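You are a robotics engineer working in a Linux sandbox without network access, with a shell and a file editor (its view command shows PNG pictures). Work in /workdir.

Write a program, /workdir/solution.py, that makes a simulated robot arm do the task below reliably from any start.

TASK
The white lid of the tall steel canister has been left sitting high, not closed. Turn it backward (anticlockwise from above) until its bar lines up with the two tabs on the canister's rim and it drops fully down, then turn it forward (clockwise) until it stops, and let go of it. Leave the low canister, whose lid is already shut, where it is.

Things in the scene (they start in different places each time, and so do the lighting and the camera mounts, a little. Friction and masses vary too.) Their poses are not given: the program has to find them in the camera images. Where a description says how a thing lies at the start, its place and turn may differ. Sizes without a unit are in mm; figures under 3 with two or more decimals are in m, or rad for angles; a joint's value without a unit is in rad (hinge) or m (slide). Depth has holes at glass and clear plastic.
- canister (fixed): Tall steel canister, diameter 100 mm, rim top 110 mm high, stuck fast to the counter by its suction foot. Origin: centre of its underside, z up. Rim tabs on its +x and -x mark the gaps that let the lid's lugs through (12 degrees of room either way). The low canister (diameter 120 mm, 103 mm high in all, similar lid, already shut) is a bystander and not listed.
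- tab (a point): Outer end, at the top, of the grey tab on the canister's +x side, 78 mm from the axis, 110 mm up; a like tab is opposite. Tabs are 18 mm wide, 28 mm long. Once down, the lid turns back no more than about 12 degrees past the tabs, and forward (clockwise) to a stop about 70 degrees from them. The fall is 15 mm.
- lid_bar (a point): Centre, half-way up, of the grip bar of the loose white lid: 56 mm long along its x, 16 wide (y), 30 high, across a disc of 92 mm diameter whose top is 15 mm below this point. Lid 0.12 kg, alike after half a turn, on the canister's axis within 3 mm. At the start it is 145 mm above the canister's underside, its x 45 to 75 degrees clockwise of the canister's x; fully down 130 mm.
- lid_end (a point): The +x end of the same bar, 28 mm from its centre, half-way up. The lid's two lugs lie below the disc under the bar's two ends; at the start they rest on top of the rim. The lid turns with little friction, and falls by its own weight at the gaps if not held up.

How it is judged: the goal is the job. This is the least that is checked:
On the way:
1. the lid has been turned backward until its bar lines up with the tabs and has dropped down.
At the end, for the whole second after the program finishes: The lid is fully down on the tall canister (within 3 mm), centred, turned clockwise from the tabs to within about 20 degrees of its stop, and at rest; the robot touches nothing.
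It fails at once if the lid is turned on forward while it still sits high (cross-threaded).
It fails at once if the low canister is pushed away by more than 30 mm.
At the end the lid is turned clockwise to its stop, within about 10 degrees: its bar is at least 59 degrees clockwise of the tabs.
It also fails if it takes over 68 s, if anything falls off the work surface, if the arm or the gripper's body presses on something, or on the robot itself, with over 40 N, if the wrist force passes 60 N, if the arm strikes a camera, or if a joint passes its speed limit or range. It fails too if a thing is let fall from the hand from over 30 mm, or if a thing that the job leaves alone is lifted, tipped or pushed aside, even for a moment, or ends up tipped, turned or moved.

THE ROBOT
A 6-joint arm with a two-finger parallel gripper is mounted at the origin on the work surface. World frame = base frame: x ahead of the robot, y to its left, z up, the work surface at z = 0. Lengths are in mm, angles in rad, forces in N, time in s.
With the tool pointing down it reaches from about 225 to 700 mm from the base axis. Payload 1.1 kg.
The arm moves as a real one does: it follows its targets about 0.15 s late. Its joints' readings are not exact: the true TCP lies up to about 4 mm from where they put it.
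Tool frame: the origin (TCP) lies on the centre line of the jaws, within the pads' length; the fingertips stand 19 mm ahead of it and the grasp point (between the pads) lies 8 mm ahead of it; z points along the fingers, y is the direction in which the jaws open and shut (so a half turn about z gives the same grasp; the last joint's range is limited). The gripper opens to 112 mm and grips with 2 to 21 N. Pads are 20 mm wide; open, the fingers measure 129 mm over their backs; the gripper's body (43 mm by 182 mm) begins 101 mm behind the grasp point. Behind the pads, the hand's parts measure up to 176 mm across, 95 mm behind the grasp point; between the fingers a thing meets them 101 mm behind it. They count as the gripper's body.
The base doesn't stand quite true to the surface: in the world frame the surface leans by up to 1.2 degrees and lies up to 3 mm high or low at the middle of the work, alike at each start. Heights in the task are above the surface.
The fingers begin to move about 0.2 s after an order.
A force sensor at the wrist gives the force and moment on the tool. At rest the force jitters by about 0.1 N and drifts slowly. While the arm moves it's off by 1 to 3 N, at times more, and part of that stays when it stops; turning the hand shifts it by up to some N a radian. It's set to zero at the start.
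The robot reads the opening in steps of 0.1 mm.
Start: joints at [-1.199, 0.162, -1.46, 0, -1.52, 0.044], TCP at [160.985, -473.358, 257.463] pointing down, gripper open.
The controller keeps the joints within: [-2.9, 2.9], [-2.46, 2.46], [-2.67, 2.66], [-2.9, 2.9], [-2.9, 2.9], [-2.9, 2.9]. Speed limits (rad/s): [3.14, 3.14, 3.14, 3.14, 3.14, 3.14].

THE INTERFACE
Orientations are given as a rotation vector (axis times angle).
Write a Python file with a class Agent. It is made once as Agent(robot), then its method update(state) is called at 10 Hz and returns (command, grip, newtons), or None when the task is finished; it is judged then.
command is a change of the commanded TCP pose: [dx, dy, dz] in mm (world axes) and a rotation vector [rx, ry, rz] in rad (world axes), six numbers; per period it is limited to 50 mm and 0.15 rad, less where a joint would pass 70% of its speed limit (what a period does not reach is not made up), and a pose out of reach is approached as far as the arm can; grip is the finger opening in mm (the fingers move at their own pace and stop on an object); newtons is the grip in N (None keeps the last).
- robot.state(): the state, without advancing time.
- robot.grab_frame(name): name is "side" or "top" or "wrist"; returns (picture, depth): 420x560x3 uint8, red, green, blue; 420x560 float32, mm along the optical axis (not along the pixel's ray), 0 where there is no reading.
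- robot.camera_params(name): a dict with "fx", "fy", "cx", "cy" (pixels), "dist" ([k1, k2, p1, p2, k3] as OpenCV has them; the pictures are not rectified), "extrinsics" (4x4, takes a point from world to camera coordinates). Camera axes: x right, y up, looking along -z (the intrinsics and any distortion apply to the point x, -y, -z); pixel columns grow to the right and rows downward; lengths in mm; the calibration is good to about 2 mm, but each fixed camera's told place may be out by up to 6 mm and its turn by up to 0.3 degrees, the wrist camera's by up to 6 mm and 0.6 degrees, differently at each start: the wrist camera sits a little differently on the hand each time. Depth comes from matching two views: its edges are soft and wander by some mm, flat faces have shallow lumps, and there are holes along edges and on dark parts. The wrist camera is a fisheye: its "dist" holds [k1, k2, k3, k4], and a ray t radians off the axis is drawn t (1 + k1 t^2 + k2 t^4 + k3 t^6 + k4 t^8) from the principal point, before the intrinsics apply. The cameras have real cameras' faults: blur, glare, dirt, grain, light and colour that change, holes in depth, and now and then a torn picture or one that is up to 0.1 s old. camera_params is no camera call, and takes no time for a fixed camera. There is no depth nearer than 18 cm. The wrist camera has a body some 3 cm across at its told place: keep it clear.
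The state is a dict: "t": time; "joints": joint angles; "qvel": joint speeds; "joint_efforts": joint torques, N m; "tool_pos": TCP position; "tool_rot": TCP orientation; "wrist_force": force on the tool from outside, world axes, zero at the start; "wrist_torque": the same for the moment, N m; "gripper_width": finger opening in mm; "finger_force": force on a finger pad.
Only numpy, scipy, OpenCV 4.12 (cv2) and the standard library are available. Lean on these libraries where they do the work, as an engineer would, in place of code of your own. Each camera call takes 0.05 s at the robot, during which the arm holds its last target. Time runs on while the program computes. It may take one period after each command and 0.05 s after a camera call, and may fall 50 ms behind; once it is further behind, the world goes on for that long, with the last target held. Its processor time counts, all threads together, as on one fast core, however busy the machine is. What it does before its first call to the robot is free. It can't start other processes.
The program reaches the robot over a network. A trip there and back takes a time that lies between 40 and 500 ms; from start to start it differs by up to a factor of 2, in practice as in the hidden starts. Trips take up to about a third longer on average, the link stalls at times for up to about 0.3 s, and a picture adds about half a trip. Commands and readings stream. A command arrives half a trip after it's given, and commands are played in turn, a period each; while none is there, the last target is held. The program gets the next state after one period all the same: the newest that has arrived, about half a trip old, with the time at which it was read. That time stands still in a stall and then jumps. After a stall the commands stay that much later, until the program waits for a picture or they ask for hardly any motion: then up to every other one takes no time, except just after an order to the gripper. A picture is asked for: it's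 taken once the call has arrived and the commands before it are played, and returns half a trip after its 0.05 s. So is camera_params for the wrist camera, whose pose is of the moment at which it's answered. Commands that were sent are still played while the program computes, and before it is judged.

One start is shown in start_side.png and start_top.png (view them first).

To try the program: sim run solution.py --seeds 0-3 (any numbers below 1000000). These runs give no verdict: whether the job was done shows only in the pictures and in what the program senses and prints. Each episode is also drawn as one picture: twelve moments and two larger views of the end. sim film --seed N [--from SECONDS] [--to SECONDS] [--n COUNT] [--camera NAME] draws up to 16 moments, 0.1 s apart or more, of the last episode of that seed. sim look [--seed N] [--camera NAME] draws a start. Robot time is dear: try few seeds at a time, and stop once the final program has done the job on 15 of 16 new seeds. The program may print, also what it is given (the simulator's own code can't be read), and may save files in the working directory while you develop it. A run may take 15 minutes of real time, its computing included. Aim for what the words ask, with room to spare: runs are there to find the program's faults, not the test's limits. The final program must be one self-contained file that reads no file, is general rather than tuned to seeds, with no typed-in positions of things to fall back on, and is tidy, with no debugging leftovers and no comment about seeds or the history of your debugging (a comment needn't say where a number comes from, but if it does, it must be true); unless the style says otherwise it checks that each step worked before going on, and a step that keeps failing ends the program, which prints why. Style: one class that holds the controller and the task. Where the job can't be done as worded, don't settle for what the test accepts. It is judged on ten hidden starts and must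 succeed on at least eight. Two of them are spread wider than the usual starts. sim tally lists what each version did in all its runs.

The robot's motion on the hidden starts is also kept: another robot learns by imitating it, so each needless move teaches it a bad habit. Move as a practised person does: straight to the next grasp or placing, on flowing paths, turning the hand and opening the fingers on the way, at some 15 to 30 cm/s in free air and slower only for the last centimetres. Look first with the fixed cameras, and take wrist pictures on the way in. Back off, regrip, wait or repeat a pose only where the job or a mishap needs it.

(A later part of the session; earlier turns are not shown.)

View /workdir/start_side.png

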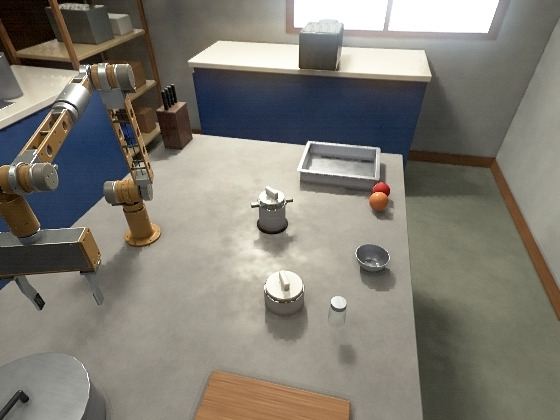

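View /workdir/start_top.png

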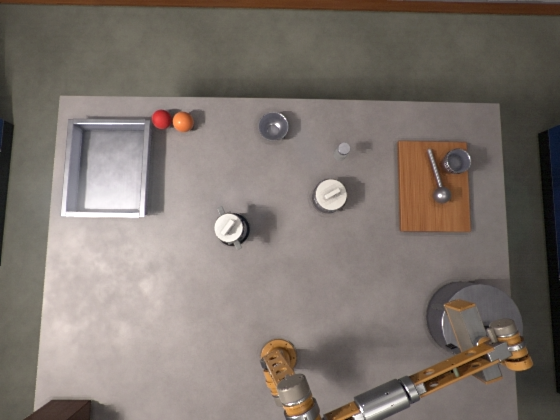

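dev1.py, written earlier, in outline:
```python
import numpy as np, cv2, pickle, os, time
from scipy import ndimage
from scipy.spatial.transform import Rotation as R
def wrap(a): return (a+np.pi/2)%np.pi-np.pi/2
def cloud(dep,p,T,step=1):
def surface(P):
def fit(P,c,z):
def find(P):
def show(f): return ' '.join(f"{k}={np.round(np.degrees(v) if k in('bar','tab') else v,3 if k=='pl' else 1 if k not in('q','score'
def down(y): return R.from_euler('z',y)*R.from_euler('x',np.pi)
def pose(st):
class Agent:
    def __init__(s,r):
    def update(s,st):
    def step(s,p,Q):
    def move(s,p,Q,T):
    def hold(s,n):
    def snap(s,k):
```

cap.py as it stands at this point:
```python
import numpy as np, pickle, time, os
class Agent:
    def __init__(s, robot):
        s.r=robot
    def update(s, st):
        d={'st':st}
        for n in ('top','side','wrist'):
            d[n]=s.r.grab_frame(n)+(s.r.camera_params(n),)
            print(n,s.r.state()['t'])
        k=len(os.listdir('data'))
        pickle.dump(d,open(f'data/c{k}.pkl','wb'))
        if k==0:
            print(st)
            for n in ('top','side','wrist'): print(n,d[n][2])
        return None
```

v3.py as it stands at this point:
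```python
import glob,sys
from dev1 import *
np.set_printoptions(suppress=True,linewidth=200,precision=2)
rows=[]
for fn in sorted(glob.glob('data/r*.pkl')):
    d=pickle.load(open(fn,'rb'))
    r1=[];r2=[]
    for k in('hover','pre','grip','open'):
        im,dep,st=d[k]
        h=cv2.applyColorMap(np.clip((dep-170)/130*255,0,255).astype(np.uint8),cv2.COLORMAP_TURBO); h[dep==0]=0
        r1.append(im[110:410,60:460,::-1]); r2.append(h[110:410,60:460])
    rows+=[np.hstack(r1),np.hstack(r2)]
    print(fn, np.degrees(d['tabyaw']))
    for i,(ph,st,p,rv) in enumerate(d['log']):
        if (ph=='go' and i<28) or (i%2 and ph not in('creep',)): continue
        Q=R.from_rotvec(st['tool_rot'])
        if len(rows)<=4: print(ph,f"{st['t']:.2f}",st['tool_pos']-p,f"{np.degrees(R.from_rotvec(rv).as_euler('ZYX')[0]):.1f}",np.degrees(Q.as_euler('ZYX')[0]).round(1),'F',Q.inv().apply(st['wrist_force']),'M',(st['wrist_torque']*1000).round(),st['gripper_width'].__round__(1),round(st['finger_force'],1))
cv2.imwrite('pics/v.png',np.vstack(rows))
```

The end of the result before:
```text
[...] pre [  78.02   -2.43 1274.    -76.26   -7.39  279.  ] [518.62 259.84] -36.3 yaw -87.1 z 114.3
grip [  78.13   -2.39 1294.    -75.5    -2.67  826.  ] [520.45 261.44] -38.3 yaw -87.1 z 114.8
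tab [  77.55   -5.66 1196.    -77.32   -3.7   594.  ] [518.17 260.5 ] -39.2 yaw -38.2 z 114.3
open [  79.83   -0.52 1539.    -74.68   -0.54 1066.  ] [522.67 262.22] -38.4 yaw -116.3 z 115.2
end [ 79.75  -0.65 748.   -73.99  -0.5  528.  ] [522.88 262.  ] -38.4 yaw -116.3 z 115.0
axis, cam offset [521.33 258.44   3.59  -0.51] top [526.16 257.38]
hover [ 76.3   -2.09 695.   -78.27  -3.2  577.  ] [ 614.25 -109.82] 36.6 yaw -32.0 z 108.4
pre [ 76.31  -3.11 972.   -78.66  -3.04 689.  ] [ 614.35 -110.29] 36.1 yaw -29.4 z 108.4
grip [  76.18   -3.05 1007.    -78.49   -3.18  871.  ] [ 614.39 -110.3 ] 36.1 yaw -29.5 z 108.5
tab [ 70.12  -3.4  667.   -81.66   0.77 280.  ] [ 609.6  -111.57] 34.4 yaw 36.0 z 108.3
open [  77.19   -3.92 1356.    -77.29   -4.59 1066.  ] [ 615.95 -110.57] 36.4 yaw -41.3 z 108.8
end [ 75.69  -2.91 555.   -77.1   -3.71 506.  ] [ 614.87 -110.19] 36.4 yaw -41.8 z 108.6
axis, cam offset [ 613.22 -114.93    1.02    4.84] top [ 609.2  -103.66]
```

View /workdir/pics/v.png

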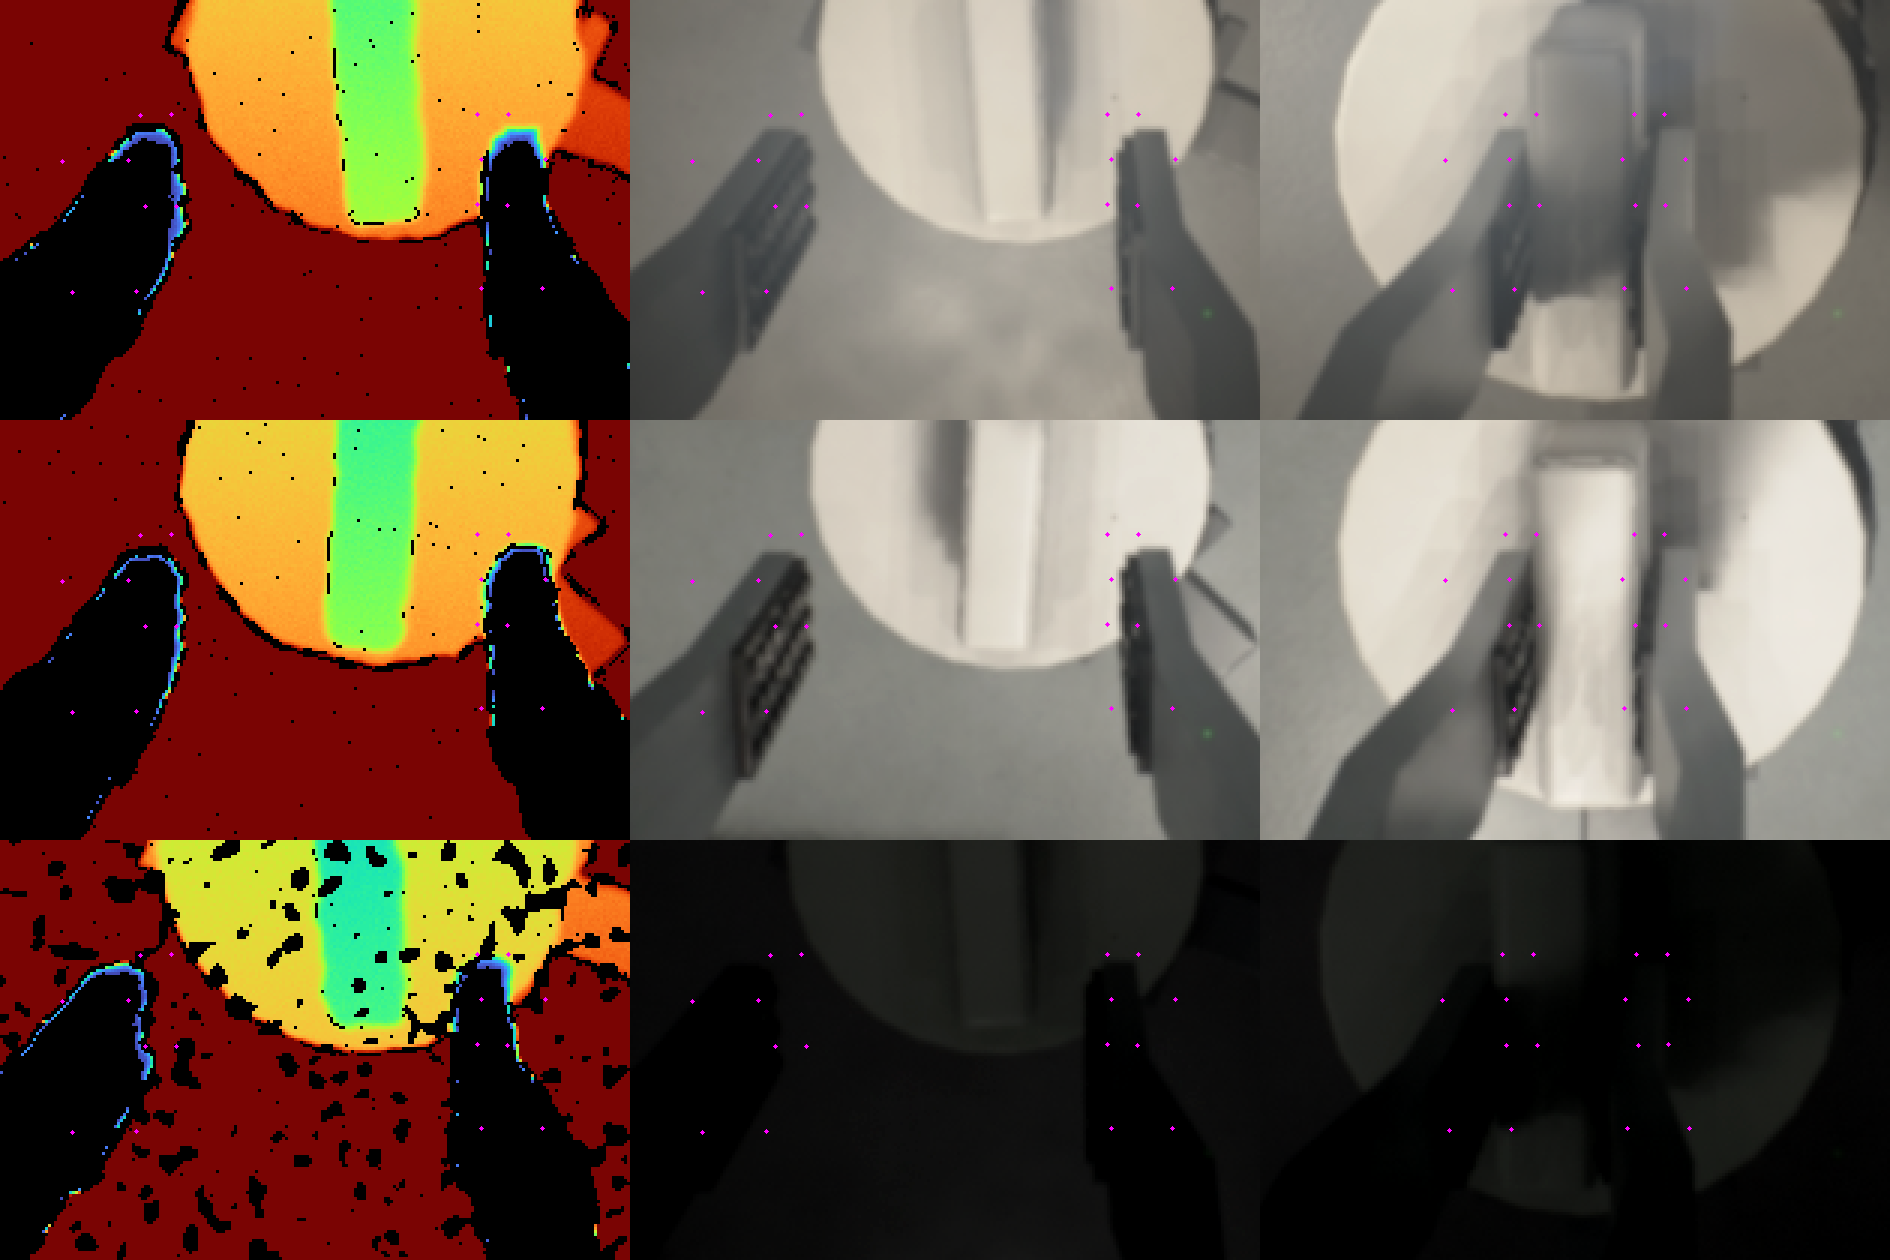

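```bash
cd /workdir; cat > solution.py <<'E'
"""Close the tall canister's lid: turn it back to the tabs, lower it, turn it forward to its stop.

A fixed camera finds the lid and the wrist camera measures it from just above. Both work on
depth alone, which holds up in glare and in the dark. Everything is planned in the level frame:
the world frame turned so that its z is square to the work surface. Units are mm, rad, N and s.
"""
from types import SimpleNamespace

import cv2
import numpy as np
from scipy.optimize import least_squares
from scipy.spatial.transform import Rotation
from scipy.special import expit

PERIOD = 0.1

# The canister and its lid.
DISC_RADIUS = 46.0
DISC_HEIGHT = 130.0             # top of the disc above the surface while the lid sits high
BAR_HALF = (28.0, 8.0)
BAR_HEIGHT = 30.0
TAB_HALF = (78.0, 9.0)          # the two tabs as one strip across the canister
TAB_CLEAR = 60.0                # beyond this radius there is nothing but the tabs
DISC_OVER_TABS = 20.0           # while the lid sits high
FALL = 15.0
STOP_ANGLE = np.radians(70)
SHUT_ANGLE = np.radians(63)     # the least turn from the tabs that is taken for shut

# The hand.
FINGERTIP = 19.0
FINGER_SECTIONS = ((19.0, 7.5, 6.5), (-5.0, 11.5, 11.5))    # tool z, half width, thickness
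WRIST_LIMIT = 2.8
OPENING = 48.0
GRIP_FORCE = 10.0
GRASP_HEIGHT = FINGERTIP + 10.0     # TCP above the disc
LOOK_HEIGHT = 105.0                 # TCP above the disc
SEAT_PRESS = 1.0                    # how far the hand is sent down beyond the fall
BLOCKED_FORCE = 9.0
STOP_TORQUE = 0.17                  # N m

TRAVEL_SPEED = 280.0
APPROACH_SPEED = 150.0
TURN_SPEED = np.radians(65)
CREEP_SPEED = np.radians(8)
TRIES = 3


class Agent:
    def __init__(self, robot):
        self.robot = robot
        self.state = None
        self.level = Rotation.identity()    # level frame to world
        self.pos = None                     # commanded TCP pose in the level frame
        self.rot = None
        self.grip = OPENING
        self.wrist = None                   # the wrist camera's lens, rays and place on the hand
        self.steps = self.task()

    def update(self, state):
        self.state = state
        try:
            return next(self.steps, None)
        except RuntimeError as error:
            print(f"Gave up: {error}.")
            return None

    # ---------------------------------------------------------------- the task

    def task(self):
        lid = self.find_lid()
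        self.prepare_wrist_camera()
        self.take_up_pose()
        yield from self.move(lid.centre + [0, 0, LOOK_HEIGHT], self.grasp_yaw(lid), TRAVEL_SPEED, 0.8)
        lid = yield from self.look(lid)
        for _ in range(TRIES):
            trouble = yield from self.close_lid(lid)
            yield from self.let_go(lid)
            lid = yield from self.look(lid)
            if lid.down and lid.turn >= SHUT_ANGLE:
                print("The lid is shut.")
                return
            trouble = trouble or "the lid is not down and at its stop"
            print(f"Not shut yet: {trouble}.")
        raise RuntimeError(f"after {TRIES} tries, {trouble}")

    def close_lid(self, lid):
        """Take the bar and do what is left of the job. Returns what went wrong, or None."""
        yaw = self.grasp_yaw(lid)
        tabs_yaw = yaw + lid.turn
        if not (yield from self.grasp(lid, yaw)):
            return "the fingers did not close on the bar"
        if not lid.down:
            yield from self.move(self.pos, max(tabs_yaw, yaw))
            if not (yield from self.lower()):
                return "the lid did not drop at the tabs"
        if not (yield from self.turn_to_stop(tabs_yaw)):
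            return "the stop was not felt"
        return None

    def grasp_yaw(self, lid):
        """The nearest hand yaw along the bar that leaves the last joint room for both turns."""
        swing = np.arctan2(lid.centre[1], lid.centre[0]) - np.arctan2(self.pos[1], self.pos[0])
        yaw_now = self.yaw_of(self.rot)
        joint_now = self.state["joints"][5]

        def cost(yaw):
            at_tabs = joint_now + swing - (yaw + lid.turn - yaw_now)
            excess = max(-at_tabs, at_tabs + STOP_ANGLE + 0.25) - WRIST_LIMIT
            return max(excess, 0.0), abs(yaw - yaw_now)

        nearest = yaw_now + self.half_wrap(lid.bar - yaw_now)
        return min((nearest - np.pi, nearest, nearest + np.pi), key=cost)

    def grasp(self, lid, yaw):
        """Come down astride the bar and close on it. True if the bar is held."""
        yield from self.move(lid.centre + [0, 0, GRASP_HEIGHT], yaw, ramp=0.55, lead=1.5)
        self.grip = 0.0
        yield from self.wait_until(lambda: self.state["finger_force"] > GRIP_FORCE / 2
                                   and self.state["gripper_width"] < 2 * BAR_HALF[1] + 3, 2.5)
        return abs(self.state["gripper_width"] - 2 * BAR_HALF[1]) < 3

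    def lower(self):
        """Let the lid down through the gaps. True if it went down without being forced."""
        top = self.tool_pose()[0][2]
        unloaded = self.upward("wrist_force")
        yield from self.move(self.pos - [0, 0, FALL + SEAT_PRESS], self.yaw_of(self.rot), ramp=0.4)

        def blocked():
            return self.upward("wrist_force") - unloaded > BLOCKED_FORCE

        def dropped():
            return top - self.tool_pose()[0][2] > FALL - 3

        yield from self.wait_until(lambda: dropped() or blocked(), 1.5)
        return dropped() and not blocked()

    def turn_to_stop(self, tabs_yaw):
        """Turn forward to where the stop should be, and on until it is felt. True if it was."""
        unloaded = self.upward("wrist_torque")
        yaw = tabs_yaw - STOP_ANGLE

        def felt():
            return self.upward("wrist_torque") - unloaded > STOP_TORQUE

        yield from self.move(self.pos, yaw)
        while not felt() and yaw > tabs_yaw - STOP_ANGLE - np.radians(10):
            yaw -= CREEP_SPEED * PERIOD
            yield self.command(self.pos, self.pointing_down(yaw))
        return (yield from self.wait_until(felt, 1.0))

    def let_go(self, lid):
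        """Open the fingers and rise to where the wrist camera sees the whole lid."""
        self.grip = OPENING
        yield from self.hold(3)
        yield from self.move(self.pos + [0, 0, LOOK_HEIGHT - GRASP_HEIGHT], self.yaw_of(self.rot))
        if not (yield from self.wait_until(lambda: self.state["gripper_width"] > OPENING - 3, 2.0)):
            raise RuntimeError("the fingers did not open")

    # ---------------------------------------------------------------- motion

    def command(self, pos, rot):
        """One period's order that takes the commanded pose to pos and rot."""
        shift = self.level.apply(pos - self.pos)
        turn = self.level.apply((rot * self.rot.inv()).as_rotvec())
        self.pos, self.rot = pos, rot
        return np.concatenate([shift, turn]), self.grip, GRIP_FORCE

    def move(self, goal, yaw, speed=APPROACH_SPEED, ramp=0.5, lead=1.0):
        """Go smoothly to goal, pointing down. With lead > 1, xy and yaw arrive before z."""
        start, start_yaw = self.pos, self.yaw_of(self.rot)
        tilt = (self.rot * self.pointing_down(start_yaw).inv()).as_rotvec()
        cruise = max(np.linalg.norm(goal - start) / speed, abs(yaw - start_yaw) / TURN_SPEED, ramp)
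        count = int(np.ceil((cruise + ramp) / PERIOD))
        times = (np.arange(count) + 0.5) * PERIOD
        rise = np.minimum(np.minimum(times, times[::-1]) / ramp, 1.0)
        pace = np.sin(rise * np.pi / 2) ** 2
        for part in np.cumsum(pace) / pace.sum():
            early = 1 - (1 - part) ** (lead ** 2)
            rot = self.pointing_down(start_yaw + (yaw - start_yaw) * early)
            yield self.command(start + (goal - start) * [early, early, part],
                               Rotation.from_rotvec(tilt * (1 - early)) * rot)

    def hold(self, periods):
        for _ in range(periods):
            yield self.command(self.pos, self.rot)

    def wait_until(self, condition, seconds):
        """Hold still until the condition is met or the time is up. True if it was met."""
        deadline = self.state["t"] + seconds
        while not condition() and self.state["t"] < deadline:
            yield from self.hold(1)
        return condition()

    def take_up_pose(self):
        """Count further commands from where the resting arm is."""
        self.state = self.robot.state()
        self.pos, self.rot = self.tool_pose()

    def tool_pose(self):
        to_level = self.level.inv()
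        return (to_level.apply(self.state["tool_pos"]),
                to_level * Rotation.from_rotvec(self.state["tool_rot"]))

    def upward(self, reading):
        return self.level.inv().apply(self.state[reading])[2]

    @staticmethod
    def pointing_down(yaw):
        return Rotation.from_euler("ZX", [yaw, np.pi, ][0:1] + [np.pi]) if False else Rotation.from_euler("ZYX", [yaw, 0, np.pi])

    def yaw_of(self, rot):
        return rot.as_euler("ZYX")[0]

    @staticmethod
    def half_wrap(angle):
        """The same direction of a two-ended thing, within a quarter turn of zero."""
        return (angle + np.pi / 2) % np.pi - np.pi / 2
E
echo
```

```bash
cd /workdir; python3 - <<'E'
s=open('solution.py').read()
s=s[:s.index("    # ---------------------------------------------------------------- motion")]
s=s.replace("self.yaw_of(self.rot)","self.yaw").replace("self.command(self.pos, self.pointing_down(yaw))","self.command(self.pos, yaw)")
s=s.replace("""        yaw_now = self.yaw
""","").replace("yaw_now","self.yaw").replace("let_go(lid)","let_go()").replace("let_go(self, lid)","let_go(self)").replace("lead=1.5","lead=2")
s=s.replace("""        self.rot = None
""","""        self.rot = None
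        self.yaw = None                     # of the commanded pose, not wrapped
""").replace("TRAVEL_SPEED, 0.8)","TRAVEL_SPEED, ramp=0.8)")
s+='''    # ---------------------------------------------------------------- motion

    def command(self, pos, yaw, tilt=(0, 0, 0)):
        """One period's order that takes the commanded pose to pos, pointing down at yaw."""
        rot = Rotation.from_rotvec(tilt) * self.pointing_down(yaw)
        shift = self.level.apply(pos - self.pos)
        turn = self.level.apply((rot * self.rot.inv()).as_rotvec())
        self.pos, self.rot, self.yaw = pos, rot, yaw
        return np.concatenate([shift, turn]), self.grip, GRIP_FORCE

    def move(self, goal, yaw, speed=APPROACH_SPEED, ramp=0.5, lead=1):
        """Go smoothly to goal, pointing down at yaw. With lead > 1, xy and yaw run ahead of z."""
        start, start_yaw = self.pos, self.yaw
        tilt = (self.rot * self.pointing_down(start_yaw).inv()).as_rotvec()
        cruise = max(np.linalg.norm(goal - start) / speed, abs(yaw - start_yaw) / TURN_SPEED, ramp)
        times = np.arange(PERIOD / 2, cruise + ramp, PERIOD)
        pace = np.sin(np.pi / 2 * np.minimum(np.minimum(times, times[::-1]) / ramp, 1)) ** 2
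        for part in np.cumsum(pace) / pace.sum():
            early = 1 - (1 - part) ** lead
            yield self.command(start + (goal - start) * [early, early, part],
                               start_yaw + (yaw - start_yaw) * early, tilt * (1 - early))

    def hold(self, periods):
        for _ in range(periods):
            yield np.zeros(6), self.grip, GRIP_FORCE

    def wait_until(self, condition, seconds):
        """Hold still until the condition is met or the time is up. True if it was met."""
        deadline = self.state["t"] + seconds
        while not condition() and self.state["t"] < deadline:
            yield from self.hold(1)
        return condition()

    def take_up_pose(self):
        """Count further commands from where the resting arm is."""
        self.state = self.robot.state()
        self.pos, self.rot = self.tool_pose()
        self.yaw = self.rot.as_euler("ZYX")[0]

    def tool_pose(self):
        to_level = self.level.inv()
        return (to_level.apply(self.state["tool_pos"]),
                to_level * Rotation.from_rotvec(self.state["tool_rot"]))

    def upward(self, reading):
        return self.level.inv().apply(self.state[reading])[2]

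    @staticmethod
    def pointing_down(yaw):
        return Rotation.from_euler("ZYX", [yaw, 0, np.pi])

    @staticmethod
    def half_wrap(angle):
        """The same direction of a two-ended thing, within a quarter turn of zero."""
        return (angle + np.pi / 2) % np.pi - np.pi / 2

    # ---------------------------------------------------------------- the fixed cameras

    def find_lid(self):
        """Set the level frame and find the high lid, to some mm and some degrees."""
        for name in ("top", "side") * TRIES:
            depth = self.robot.grab_frame(name)[1]
            camera = self.robot.camera_params(name)
            place = np.linalg.inv(camera["extrinsics"])
            rays = self.pixel_rays(camera, depth.shape, cv2.undistortPoints)
            points = (rays * depth[..., None])[depth > 0] @ place[:3, :3].T + place[:3, 3]
            surface = self.set_level(points)
            points = self.level.inv().apply(points)
            centre = self.find_disc(points, surface + DISC_HEIGHT)
            if centre is None:
                continue
            lid = self.measure_lid(points, self.level.inv().apply(place[:3, 3]), centre, band=9.0)
            if lid is not None:
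                return lid
        raise RuntimeError("the fixed cameras do not show the tall canister's lid")

    def set_level(self, points):
        """Fit the work surface, set the level frame square to it and return its height there."""
        near = (points[:, 0] > 100) & (np.hypot(*points[:, :2].T) < 750) & (abs(points[:, 2]) < 40)
        x, y, z = points[near][::7].T
        terms = np.column_stack([x, y, np.ones_like(x)])
        inside = np.ones(len(z), bool)
        for tolerance in (15, 8, 6, 6):
            plane = np.linalg.lstsq(terms[inside], z[inside], rcond=None)[0]
            inside = abs(terms @ plane - z) < tolerance
        self.level = Rotation.from_rotvec([plane[1], -plane[0], 0])
        return plane[2]

    @staticmethod
    def find_disc(points, height):
        """Centre of the lid-sized round patch that stands alone at that height, or None."""
        cell = 5.0
        edges = np.arange(-800, 801, cell)
        high = points[(points[:, 2] > height - 12) & (points[:, 2] < height + BAR_HEIGHT + 10)]
        filled = np.histogram2d(high[:, 0], high[:, 1], bins=edges)[0] > 0
        radius = cell * np.hypot(*np.mgrid[-18:19, -18:19])
        disc, ring = radius < DISC_RADIUS - 2, (radius > DISC_RADIUS + 10) & (radius < 90)
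        score = cv2.filter2D(filled.astype(np.float32), -1, disc / disc.sum() - 2 * ring / ring.sum())
        row, column = np.unravel_index(score.argmax(), score.shape)
        if score[row, column] < 0.45:
            return None
        return np.array([edges[row] + cell / 2, edges[column] + cell / 2, height])

    # ---------------------------------------------------------------- the wrist camera

    def prepare_wrist_camera(self):
        camera = self.robot.camera_params("wrist")
        state = self.robot.state()
        tool = np.eye(4)
        tool[:3, :3] = Rotation.from_rotvec(state["tool_rot"]).as_matrix()
        tool[:3, 3] = state["tool_pos"]
        mount = np.linalg.inv(camera["extrinsics"] @ tool)
        rays = self.pixel_rays(camera, PICTURE_SHAPE, cv2.fisheye.undistortPoints)
        self.wrist = SimpleNamespace(camera=camera, axes=mount[:3, :3], eye=mount[:3, 3],
                                     rays=rays @ mount[:3, :3].T, offset=np.zeros(3))

    def look(self, expected):
        """Let the arm settle and measure the lid below the hand."""
        for _ in range(TRIES + 1):
            yield from self.hold(2)
            depth = self.robot.grab_frame("wrist")[1]
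            self.take_up_pose()
            if np.abs(self.state["qvel"]).max() > 0.05:
                continue
            self.correct_mount(depth)
            eye = self.pos + self.rot.apply(self.wrist.eye + self.wrist.offset)
            seen = (depth > 0) & (depth < 400)
            points = eye + self.rot.apply(self.wrist.rays[seen] * depth[seen][:, None])
            lid = self.measure_lid(points, eye, expected.centre, band=3.5)
            if lid is not None:
                print(f"Lid {'down' if lid.down else 'high'}, "
                      f"{np.degrees(lid.turn):.1f} degrees clockwise of the tabs.")
                return lid
        raise RuntimeError("the wrist camera does not show the lid and the tabs")

    def correct_mount(self, depth):
        """Find how far the camera sits from its told place, from where it sees the fingertips."""
        too_near = (depth < 200).astype(np.float32)
        offsets = [self.finger_offset(too_near, side) for side in (-1, 1)]
        if any(offset is None for offset in offsets) or np.linalg.norm(offsets[0] - offsets[1]) > 4:
            print("The fingertips are not clear in this picture: the camera's place is left as it was.")
            return
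        self.wrist.offset = np.mean(offsets, axis=0)

    def finger_offset(self, too_near, side):
        """The camera's sideways offset that puts one fingertip's outline where it is seen, or None."""
        half, search = 22, 22
        inner = self.state["gripper_width"] / 2
        corners = np.array([[x, side * y, z] for z, width, thickness in FINGER_SECTIONS
                            for x in (-width, width) for y in (inner, inner + thickness)])
        tip = corners[:4].mean(axis=0)
        column, row = np.round(self.wrist_pixels(tip[None])[0]).astype(int)
        outline = self.wrist_pixels(corners) - [column - half, row - half]
        template = np.zeros((2 * half + 1, 2 * half + 1), np.uint8)
        cv2.fillConvexPoly(template, cv2.convexHull(np.round(16 * outline).astype(np.int32)), 1, shift=4)
        reach = half + search
        window = too_near[row - reach:row + reach + 1, column - reach:column + reach + 1]
        match = cv2.matchTemplate(window, template.astype(np.float32), cv2.TM_CCOEFF_NORMED)
        _, quality, _, (right, down) = cv2.minMaxLoc(match)
        if quality < 0.6:
            return None
        told, found = self.wrist.rays[row, column], self.wrist.rays[row + down - search, column + right - search]
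        return (told / told[2] - found / found[2]) * (FINGERTIP - self.wrist.eye[2])

    def wrist_pixels(self, points):
        """Where points of the tool frame are drawn, by the camera's told place."""
        x, y, z = ((points - self.wrist.eye) @ self.wrist.axes).T
        return cv2.fisheye.distortPoints(np.column_stack([-x / z, y / z])[:, None],
                                         *self.lens(self.wrist.camera))[:, 0]

    # ---------------------------------------------------------------- measuring in depth

    @staticmethod
    def lens(camera):
        matrix = [[camera["fx"], 0, camera["cx"]], [0, camera["fy"], camera["cy"]], [0, 0, 1]]
        return np.array(matrix), np.asarray(camera["dist"], float)

    def pixel_rays(self, camera, shape, undistort):
        """Each pixel's ray in camera axes, scaled to unit depth."""
        rows, columns = np.indices(shape, float)
        flat = undistort(np.stack([columns, rows], -1).reshape(-1, 1, 2), *self.lens(camera))
        x, y = flat[:, 0].T
        return np.stack([x, -y, -np.ones_like(x)], -1).reshape(*shape, 3)

    def measure_lid(self, points, eye, guess, band):
        """The lid near the guessed centre of its disc's top, or None if it is not seen well.

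        band is how far a point may lie off a face and still count as on it. The result has the
        centre, the bar's direction, its turn clockwise from the tabs and whether the lid is down.
        """
        points = points[np.hypot(*(points[:, :2] - guess[:2]).T) < 120]
        radius = np.hypot(*(points[:, :2] - guess[:2]).T)
        heights = points[(radius < DISC_RADIUS) & (abs(points[:, 2] - guess[2]) < 35), 2]
        if len(heights) < 100:
            return None
        disc = np.median(heights)
        disc = np.median(heights[abs(heights - disc) < 8])

        on_bar = points[(radius < DISC_RADIUS + 10) & (abs(points[:, 2] - disc - BAR_HEIGHT) < 12)]
        if len(on_bar) < 15:
            return None
        top = np.median(on_bar[:, 2])
        centre = on_bar[abs(on_bar[:, 2] - top) < band, :2].mean(axis=0)
        bar = self.fit_strip(points, eye, top, band, centre, BAR_HALF, (0, DISC_RADIUS - 4))
        if bar is None:
            return None
        centre, bar_yaw = bar

        radius = np.hypot(*(points[:, :2] - centre).T)
        below = disc - points[:, 2]
        on_tabs = points[(radius > TAB_CLEAR) & (radius < TAB_HALF[0]) & (below > -5) & (below < 35)]
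        if len(on_tabs) < 10:
            return None
        rim = np.median(on_tabs[:, 2])
        tabs = self.fit_strip(points, eye, rim, band, centre, TAB_HALF, (TAB_CLEAR, TAB_HALF[0] + 12))
        if tabs is None:
            return None
        return SimpleNamespace(centre=np.append(centre, disc), bar=bar_yaw,
                               turn=self.half_wrap(tabs[1] - bar_yaw - np.pi / 4) + np.pi / 4,
                               down=disc - rim < DISC_OVER_TABS - FALL + 3)

    @staticmethod
    def fit_strip(points, eye, height, band, centre, half_size, radii):
        """Fit a rectangle of known size to a face at that height. Returns (centre, yaw) or None.

        Each ray either ends on the face or passes its plane, and the rectangle has to part the
        two kinds. Holes and hidden parts give no ray, so they pull the fit nowhere.
        """
        points = points[points[:, 2] < height + band]
        crossing = eye[:2] + (points - eye)[:, :2] * ((height - eye[2]) / (points[:, 2:] - eye[2]))
        spots = (crossing - centre) @ [1, 1j]
        used = (abs(spots) >= radii[0]) & (abs(spots) < radii[1])
        spots, on_face = spots[used], points[used, 2] > height - band
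        if on_face.sum() < 10:
            return None
        yaw = np.angle(np.sum(spots[on_face] ** 2)) / 2
        used = abs((spots * np.exp(-1j * yaw)).imag) < half_size[1] + 10
        spots, on_face = spots[used], on_face[used]

        def misfit(guess):
            x, y, angle, growth = guess
            local = (spots - complex(x, y)) * np.exp(-1j * angle)
            outside = np.maximum(abs(local.real) - half_size[0], abs(local.imag) - half_size[1])
            return np.append(expit(growth - outside) - on_face, 0.3 * np.array([x, y, growth]))

        fit = least_squares(misfit, [0, 0, yaw, 0], x_scale=[1, 1, 0.02, 1], ftol=1e-3, max_nfev=15)
        if np.sum(abs(fit.fun[:-3]) > 0.5) > 0.4 * on_face.sum() or abs(fit.x[3]) > 3:
            return None
        return centre + fit.x[:2], fit.x[2]
'''
s=s.replace("PERIOD = 0.1\n","PERIOD = 0.1\nPICTURE_SHAPE = (420, 560)\n")
open('solution.py','w').write(s)
E
cat > off.py <<'E'
import pickle,glob,time,sys,numpy as np
import solution as S
from solution import Agent
from dev1 import pose
np.set_printoptions(suppress=True,linewidth=200,precision=1)
class Fake:
    def __init__(s,d): s.d=d
    def grab_frame(s,n): return s.f[n][:2]
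    def camera_params(s,n): return s.f[n][2]
    def state(s): return s.st
def show(l): return None if l is None else f"{l.centre} bar {np.degrees(l.bar):.1f} tab {np.degrees(Agent.half_wrap(l.bar+l.turn)):.1f} turn {np.degrees(l.turn):.1f} {l.down}"
if __name__=='__main__':
  for k in range(6):
    d=pickle.load(open(f'data/c{k}.pkl','rb')); r=Fake(d)
    for n in('top','side'):
        r.f={'top':d[n],'side':d[n]}; a=Agent(r); t=time.time()
        try: print(n,show(a.find_lid()),round(time.time()-t,2),np.degrees(a.level.as_rotvec()))
        except RuntimeError as e: print(n,e)
  for fn in sorted(glob.glob('data/r*.pkl')):
    d=pickle.load(open(fn,'rb')); r=Fake(d); r.st=d['hover'][2]
    wp=dict(d['wp']); wp['extrinsics']=np.linalg.inv(pose(r.st)@d['he'])
    r.f={'top':d['top'],'wrist':(0,0,wp)}; a=Agent(r); l=a.find_lid(); a.prepare_wrist_camera(); print('top',show(l))
    for k in('hover','hover2','end'):
        r.f['wrist']=d[k]; r.st=d[k][2]; g=a.look(l); t=time.time()
        try:
            while 1: next(g)
        except StopIteration as e: print(' ',k,show(e.value),a.wrist.offset,[a.finger_offset((d[k][1]<200).astype(np.float32),s) for s in(-1,1)],round(time.time()-t,2),abs(r.st['qvel']).max().round(3))
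E
python3 off.py
```

```text
top the fixed cameras do not show the tall canister's lid
side [461.9 242.  130.4] bar 91.3 tab -31.7 turn 57.0 False 0.06 [0.8 0.4 0. ]
top [524.9 260.1 141.9] bar -83.3 tab -41.3 turn 42.0 False 0.05 [0.8 0.8 0. ]
side the fixed cameras do not show the tall canister's lid
top [ 566.5 -146.3  137.1] bar -46.5 tab 8.2 turn 54.8 False 0.06 [0.5 0.7 0. ]
side [ 570.2 -147.9  129. ] bar -55.6 tab 2.5 turn 58.1 False 0.05 [0.4 0.7 0. ]
top [ 605.5 -101.8  134.9] bar -35.0 tab 35.9 turn 71.0 False 0.05 [1.  0.8 0. ]
side the fixed cameras do not show the tall canister's lid
top the fixed cameras do not show the tall canister's lid
side [585.  155.  134.3] bar 87.5 tab -33.1 turn 59.4 False 0.05 [0.8 0.9 0. ]
top the fixed cameras do not show the tall canister's lid
side [ 556.4 -241.7  139.2] bar -83.5 tab -17.7 turn 65.8 False 0.05 [0.8 0.6 0. ]
Traceback (most recent call last):
  File "/workdir/off.py", line 22, in <module>
    r.f={'top':d['top'],'wrist':(0,0,wp)}; a=Agent(r); l=a.find_lid(); a.prepare_wrist_camera(); print('top',show(l))
                                                         ~~~~~~~~~~^^
  File "/workdir/solution.py", line 221, in find_lid
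    depth = self.robot.grab_frame(name)[1]
            ~~~~~~~~~~~~~~~~~~~~~^^^^^^
  File "/workdir/off.py", line 8, in grab_frame
    def grab_frame(s,n): return s.f[n][:2]
                                ~~~^^^
KeyError: 'side'
```

```bash
cd /workdir; python3 - <<'E'
s=open('solution.py').read()
s=s.replace("""            if centre is None:
                continue
            lid = self.measure_lid(points, self.level.inv().apply(place[:3, 3]), centre, band=9.0)
""","""            lid = None if centre is None else self.rough_lid(points, centre)
""")
s=s.replace("lid = self.measure_lid(points, eye, expected.centre, band=3.5)","lid = self.fine_lid(points, eye, expected.centre)")
s=s[:s.index("    def measure_lid")]+'''    def rough_lid(self, points, guess):
        """The lid near the guessed centre of its disc's top, from the spread of points, or None.

        The result has that centre, the heights of the bar's top and of the rim, the bar's
        direction, and the bar's turn clockwise from the tabs.
        """
        spots, z = (points[:, :2] - guess[:2]) @ [1, 1j], points[:, 2]
        heights = z[(abs(spots) < DISC_RADIUS) & (abs(z - guess[2]) < 35)]
        if len(heights) < 100:
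            return None
        disc = np.median(heights[abs(heights - np.median(heights)) < 8])
        on_bar = (abs(spots) < DISC_RADIUS + 10) & (abs(z - disc - BAR_HEIGHT) < BAR_HEIGHT / 2)
        if on_bar.sum() < 15:
            return None
        middle = spots[on_bar].mean()
        spots = spots - middle
        on_tabs = (abs(spots) > TAB_CLEAR) & (abs(spots) < TAB_HALF[0] + 4) & (z < disc + 3) & (z > disc - 45)
        if on_tabs.sum() < 8:
            return None
        bar, tabs = (np.angle(np.sum(spots[part] ** 2)) / 2 for part in (on_bar, on_tabs))
        return SimpleNamespace(centre=np.array([guess[0] + middle.real, guess[1] + middle.imag, disc]),
                               top=np.median(z[on_bar]), rim=np.median(z[on_tabs]),
                               bar=bar, turn=self.turn_between(tabs, bar))

    def fine_lid(self, points, eye, guess):
        """As rough_lid, with the outlines of bar and tabs fitted, and whether the lid is down."""
        points = points[np.hypot(*(points[:, :2] - guess[:2]).T) < 130]
        lid = self.rough_lid(points, guess)
        if lid is None:
            return None
        bar = self.fit_strip(points, eye, lid.top, lid.centre[:2], lid.bar, BAR_HALF, 0)
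        tabs = self.fit_strip(points, eye, lid.rim, lid.centre[:2], lid.bar + lid.turn, TAB_HALF, TAB_CLEAR)
        if bar is None or tabs is None or np.linalg.norm(bar[:2] - tabs[:2]) > 7:
            return None
        lid.centre[:2], lid.bar, lid.turn = bar[:2], bar[2], self.turn_between(tabs[2], bar[2])
        lid.down = lid.centre[2] - lid.rim < DISC_OVER_TABS - FALL + 3
        return lid

    def turn_between(self, tabs, bar):
        """The bar's turn clockwise from the tabs, from -45 to 135 degrees."""
        return self.half_wrap(tabs - bar - np.pi / 4) + np.pi / 4

    @staticmethod
    def fit_strip(points, eye, height, centre, yaw, half_size, clear):
        """Fit a rectangle of known size to a level face, leaving out a middle of radius clear.

        Each ray either ends on the face or passes its plane, and the rectangle has to part the
        two kinds. Holes and hidden parts give no ray, so they pull the fit nowhere.
        Returns [x, y, yaw], or None if the face is not that rectangle.
        """
        band = 3.5
        points = points[points[:, 2] < height + band]
        crossing = eye[:2] + (points - eye)[:, :2] * ((height - eye[2]) / (points[:, 2:] - eye[2]))
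        spots = (crossing - centre) @ [1, 1j]

        def outside(spots, x, y, angle):
            local = (spots - complex(x, y)) * np.exp(-1j * angle)
            return np.maximum(abs(local.real) - half_size[0], abs(local.imag) - half_size[1])

        used = (abs(spots) >= clear) & (outside(spots, 0, 0, yaw) < 9)
        spots, on_face = spots[used], points[used, 2] > height - band
        if on_face.sum() < 150:
            return None

        def misfit(trial):
            x, y, angle, growth = trial
            return np.append(expit(growth - outside(spots, x, y, angle)) - on_face, [x / 3, y / 3, growth])

        fit = least_squares(misfit, [0, 0, yaw, 0], x_scale=[1, 1, 0.02, 1], ftol=1e-3, max_nfev=15)
        if np.sum(abs(fit.fun[:-3]) > 0.5) > 0.25 * on_face.sum() or abs(fit.x[3]) > 3:
            return None
        return fit.x[:3] + [*centre, 0]
'''
open('solution.py','w').write(s)
E
sed -i 's/{l.down}/{getattr(l,"down","")} top {l.top-l.centre[2]:.1f} rim {l.rim-l.centre[2]:.1f}/' off.py; python3 off.py
```

```text
top [459.1 244.4 140.1] bar 81.5 tab -31.4 turn 67.1  top 25.0 rim -30.0 0.08 [0.7 0.5 0. ]
side [461.4 243.4 130.4] bar 88.3 tab -38.8 turn 52.9  top 24.8 rim -22.8 0.05 [0.8 0.4 0. ]
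top [524.9 262.7 141.9] bar -83.7 tab -40.0 turn 43.7  top 22.5 rim -29.8 0.05 [0.8 0.8 0. ]
side [521.4 251.2 135.9] bar -86.9 tab -49.2 turn 37.7  top 24.5 rim -18.9 0.05 [0.8 1.  0. ]
top [ 567.2 -146.7  137.1] bar -47.4 tab 7.8 turn 55.2  top 23.2 rim -27.2 0.06 [0.5 0.7 0. ]
side [ 570.4 -148.8  129. ] bar -54.8 tab 6.0 turn 60.8  top 25.1 rim -25.5 0.05 [0.4 0.7 0. ]
top [ 606.4 -102.2  134.9] bar -32.5 tab 35.3 turn 67.7  top 25.9 rim -29.4 0.05 [1.  0.8 0. ]
side [ 615.  -117.4  133. ] bar -26.7 tab 36.9 turn 63.6  top 25.1 rim -22.7 0.05 [0.6 0.8 0. ]
top [587.8 158.3 132.1] bar 83.2 tab -33.8 turn 63.1  top 23.6 rim -29.0 0.06 [0.7 0.8 0. ]
side [585.3 153.1 134.3] bar 88.3 tab -44.4 turn 47.3  top 25.2 rim -20.4 0.05 [0.8 0.9 0. ]
top [ 557.  -235.9  126. ] bar -77.9 tab -18.3 turn 59.6  top 25.6 rim -26.7 0.05 [0.7 0.7 0. ]
side [ 556.4 -240.9  139.2] bar -81.7 tab -15.3 turn 66.4  top 25.9 rim -24.8 0.05 [0.8 0.6 0. ]
top [459.1 244.4 140.1] bar 81.5 tab -31.4 turn 67.1  top 25.0 rim -30.0
Lid high, 62.2 degrees clockwise of the tabs.
  hover [453.1 245.6 133.3] bar 84.9 tab -32.9 turn 62.2 False top 29.5 rim -20.6 [ 3.2 -0.9  0. ] [array([ 2.1, -1.3,  0. ]), array([ 4.2, -0.5,  0. ])] 0.03 0.003
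Lid high, 62.4 degrees clockwise of the tabs.
  hover2 [453.  246.  133.3] bar 84.5 tab -33.1 turn 62.4 False top 29.5 rim -20.7 [ 2.6 -1.2  0. ] [array([ 2.6, -1.8,  0. ]), array([ 2.7, -0.5,  0. ])] 0.02 0.002
Lid down, 66.8 degrees clockwise of the tabs.
  end [453.7 247.8 118.4] bar 80.3 tab -32.9 turn 66.8 True top 29.5 rim -5.6 [ 2.4 -0.9  0. ] [array([ 1.6, -1.4,  0. ]), array([ 3.2, -0.5,  0. ])] 0.03 0.002
top [524.9 262.7 141.9] bar -83.7 tab -40.0 turn 43.7  top 22.5 rim -29.8
Lid high, 50.1 degrees clockwise of the tabs.
  hover [520.6 261.  138.9] bar -88.5 tab -38.4 turn 50.1 False top 29.7 rim -20.4 [ 1.6 -1.2  0. ] [array([ 1.6, -1.4,  0. ]), array([ 1.6, -1. ,  0. ])] 0.03 0.005
Lid high, 49.9 degrees clockwise of the tabs.
  hover2 [520.2 260.5 139. ] bar -88.2 tab -38.3 turn 49.9 False top 29.6 rim -20.4 [ 1.9 -1.2  0. ] [array([ 1.6, -1.4,  0. ]), array([ 2.1, -1. ,  0. ])] 0.03 0.002
Lid down, 67.1 degrees clockwise of the tabs.
  end [521.2 261.5 124.1] bar 74.6 tab -38.3 turn 67.1 True top 29.6 rim -5.6 [ 2.4 -1.4  0. ] [array([ 2.6, -1.8,  0. ]), array([ 2.1, -1. ,  0. ])] 0.03 0.004
top [ 606.4 -102.2  134.9] bar -32.5 tab 35.3 turn 67.7  top 25.9 rim -29.4
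The fingertips are not clear in this picture: the camera's place is left as it was.
Lid high, 65.4 degrees clockwise of the tabs.
  hover [ 613.1 -108.6  138.8] bar -29.1 tab 36.4 turn 65.4 False top 29.5 rim -20.5 [0. 0. 0.] [array([2.1, 3.5, 0. ]), array([11.8,  4.4,  0. ])] 0.03 0.003
Lid high, 65.6 degrees clockwise of the tabs.
  hover2 [ 612.3 -112.4  138.8] bar -29.2 tab 36.4 turn 65.6 False top 29.4 rim -20.5 [1.6 3.5 0. ] [array([2.1, 4. , 0. ]), array([1.1, 3. , 0. ])] 0.02 0.003
The fingertips are not clear in this picture: the camera's place is left as it was.
Lid down, 63.2 degrees clockwise of the tabs.
  end [ 612.3 -109.4  124. ] bar -26.7 tab 36.5 turn 63.2 True top 29.3 rim -5.6 [1.6 3.5 0. ] [array([0.5, 4.4, 0. ]), array([11.8,  3.9,  0. ])] 0.03 0.004
```

```bash
cd /workdir; python3 - <<'E'
s=open('solution.py').read()
a=s.index("    def correct_mount"); b=s.index("    def wrist_pixels")
s=s[:a]+'''    def correct_mount(self, depth):
        """Find how far the camera sits from its told place, from where it sees the fingertips.

        The fingers are too near for depth, so they show as holes of a known outline.
        """
        half, search = 26, 20
        reach = half + search
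        holes = cv2.morphologyEx((depth < 200).astype(np.float32), cv2.MORPH_OPEN,
                                 cv2.getStructuringElement(cv2.MORPH_ELLIPSE, (9, 9)))
        inner = self.state["gripper_width"] / 2
        match = 0
        for side in (-1, 1):
            corners = self.wrist_pixels(np.array([[x, side * y, z] for z, width, thickness in FINGER_SECTIONS
                                                  for x in (-width, width) for y in (inner, inner + thickness)]))
            column, row = np.round(corners[:4].mean(axis=0)).astype(int)
            outline = np.round(16 * (corners - [column - half, row - half])).astype(np.int32)
            template = np.zeros((2 * half + 1, 2 * half + 1), np.float32)
            cv2.fillConvexPoly(template, cv2.convexHull(outline), 1, shift=4)
            window = holes[row - reach:row + reach + 1, column - reach:column + reach + 1]
            match = match + cv2.matchTemplate(window, template, cv2.TM_CCOEFF_NORMED) / 2
        _, quality, _, (right, down) = cv2.minMaxLoc(match)
        if quality < 0.65 or max(abs(right - search), abs(down - search)) == search:
            print("The fingertips are not clear in this picture: the camera's place is left as it was.")
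            return
        column, row = np.round(self.wrist_pixels(np.array([[0, 0, FINGERTIP]]))[0]).astype(int)
        told = self.wrist.rays[row, column]
        found = self.wrist.rays[row + down - search, column + right - search]
        self.wrist.offset = (told / told[2] - found / found[2]) * (FINGERTIP - self.wrist.eye[2])

'''+s[b:]
open('solution.py','w').write(s)
E
sed -i 's/\[a.finger_offset.*for s in(-1,1)\],//' off.py
cat > off2.py <<'E'
from off import *
import cv2, itertools
runs=[pickle.load(open(f,'rb')) for f in sorted(glob.glob('data/r*.pkl'))]
truth=np.array([(3.55,-0.5),(3.6,-0.5),(1.0,4.8)])
d=runs[0]; r=Fake(d); r.st=d['hover'][2]
wp=dict(d['wp']); wp['extrinsics']=np.linalg.inv(pose(r.st)@d['he']); r.f={'wrist':(0,0,wp)}; a=Agent(r); a.prepare_wrist_camera()
Q=[]; mm=cv2.minMaxLoc
def spy(m):
    o=mm(m); Q.append(o[1]); return o
cv2.minMaxLoc=spy
res=[]
for w,t,z,W,T in itertools.product((7,8,9),(5.5,6.5,7.5,8.5),(-5,-15),(10,11.5,13,14.5),(9,11,13,15,17)):
    S.FINGER_SECTIONS=((19,w,t),(z,W,T)); Q.clear(); E=[]
    for d,tr in zip(runs,truth):
        for k in('hover','hover2','end'):
            a.state=d[k][2]; a.correct_mount(d[k][1]); E.append(a.wrist.offset[:2]-tr)
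    res.append((np.mean(Q),min(Q),S.FINGER_SECTIONS,np.mean(E,0),np.std(E,0)))
for x in sorted(res,key=lambda x:-x[0])[:12]: print(x)
E
python3 off2.py | grep -v fingertips
```

```text
(np.float64(0.8890437417560153), 0.8589385747909546, ((19, 8, 7.5), (-15, 10, 9)), array([ 0.2, -1. ]), array([1. , 0.4]))
(np.float64(0.8886024753252665), 0.8521604537963867, ((19, 7, 7.5), (-15, 10, 9)), array([-0.7, -1. ]), array([0.9, 0.4]))
(np.float64(0.8865393665101793), 0.847657322883606, ((19, 7, 6.5), (-15, 10, 9)), array([-0.9, -1. ]), array([1. , 0.4]))
(np.float64(0.8856809536616007), 0.8503376245498657, ((19, 8, 6.5), (-15, 10, 9)), array([ 0.1, -1. ]), array([0.9, 0.4]))
(np.float64(0.8847974803712633), 0.8562239408493042, ((19, 8, 8.5), (-15, 10, 9)), array([ 0.5, -0.9]), array([0.9, 0.4]))
(np.float64(0.884605434205797), 0.849449872970581, ((19, 7, 8.5), (-15, 10, 9)), array([-0.4, -1. ]), array([1. , 0.4]))
(np.float64(0.8838954567909241), 0.8461677432060242, ((19, 7, 7.5), (-15, 11.5, 9)), array([-0.7, -1. ]), array([1.1, 0.4]))
(np.float64(0.8836832112736173), 0.8566440343856812, ((19, 9, 7.5), (-15, 10, 9)), array([ 1.2, -0.9]), array([1. , 0.4]))
(np.float64(0.8824444744322035), 0.8416900038719177, ((19, 7, 6.5), (-15, 11.5, 9)), array([-0.8, -1. ]), array([1. , 0.4]))
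(np.float64(0.8823868367407057), 0.8507128357887268, ((19, 8, 7.5), (-15, 11.5, 9)), array([ 0.3, -0.9]), array([1.1, 0.4]))
(np.float64(0.8811098006036546), 0.8462250232696533, ((19, 8, 6.5), (-15, 11.5, 9)), array([ 0.2, -1. ]), array([1. , 0.4]))
(np.float64(0.8809273110495673), 0.8577004671096802, ((19, 9, 8.5), (-15, 10, 9)), array([ 1.3, -0.8]), array([1.1, 0.4]))
```

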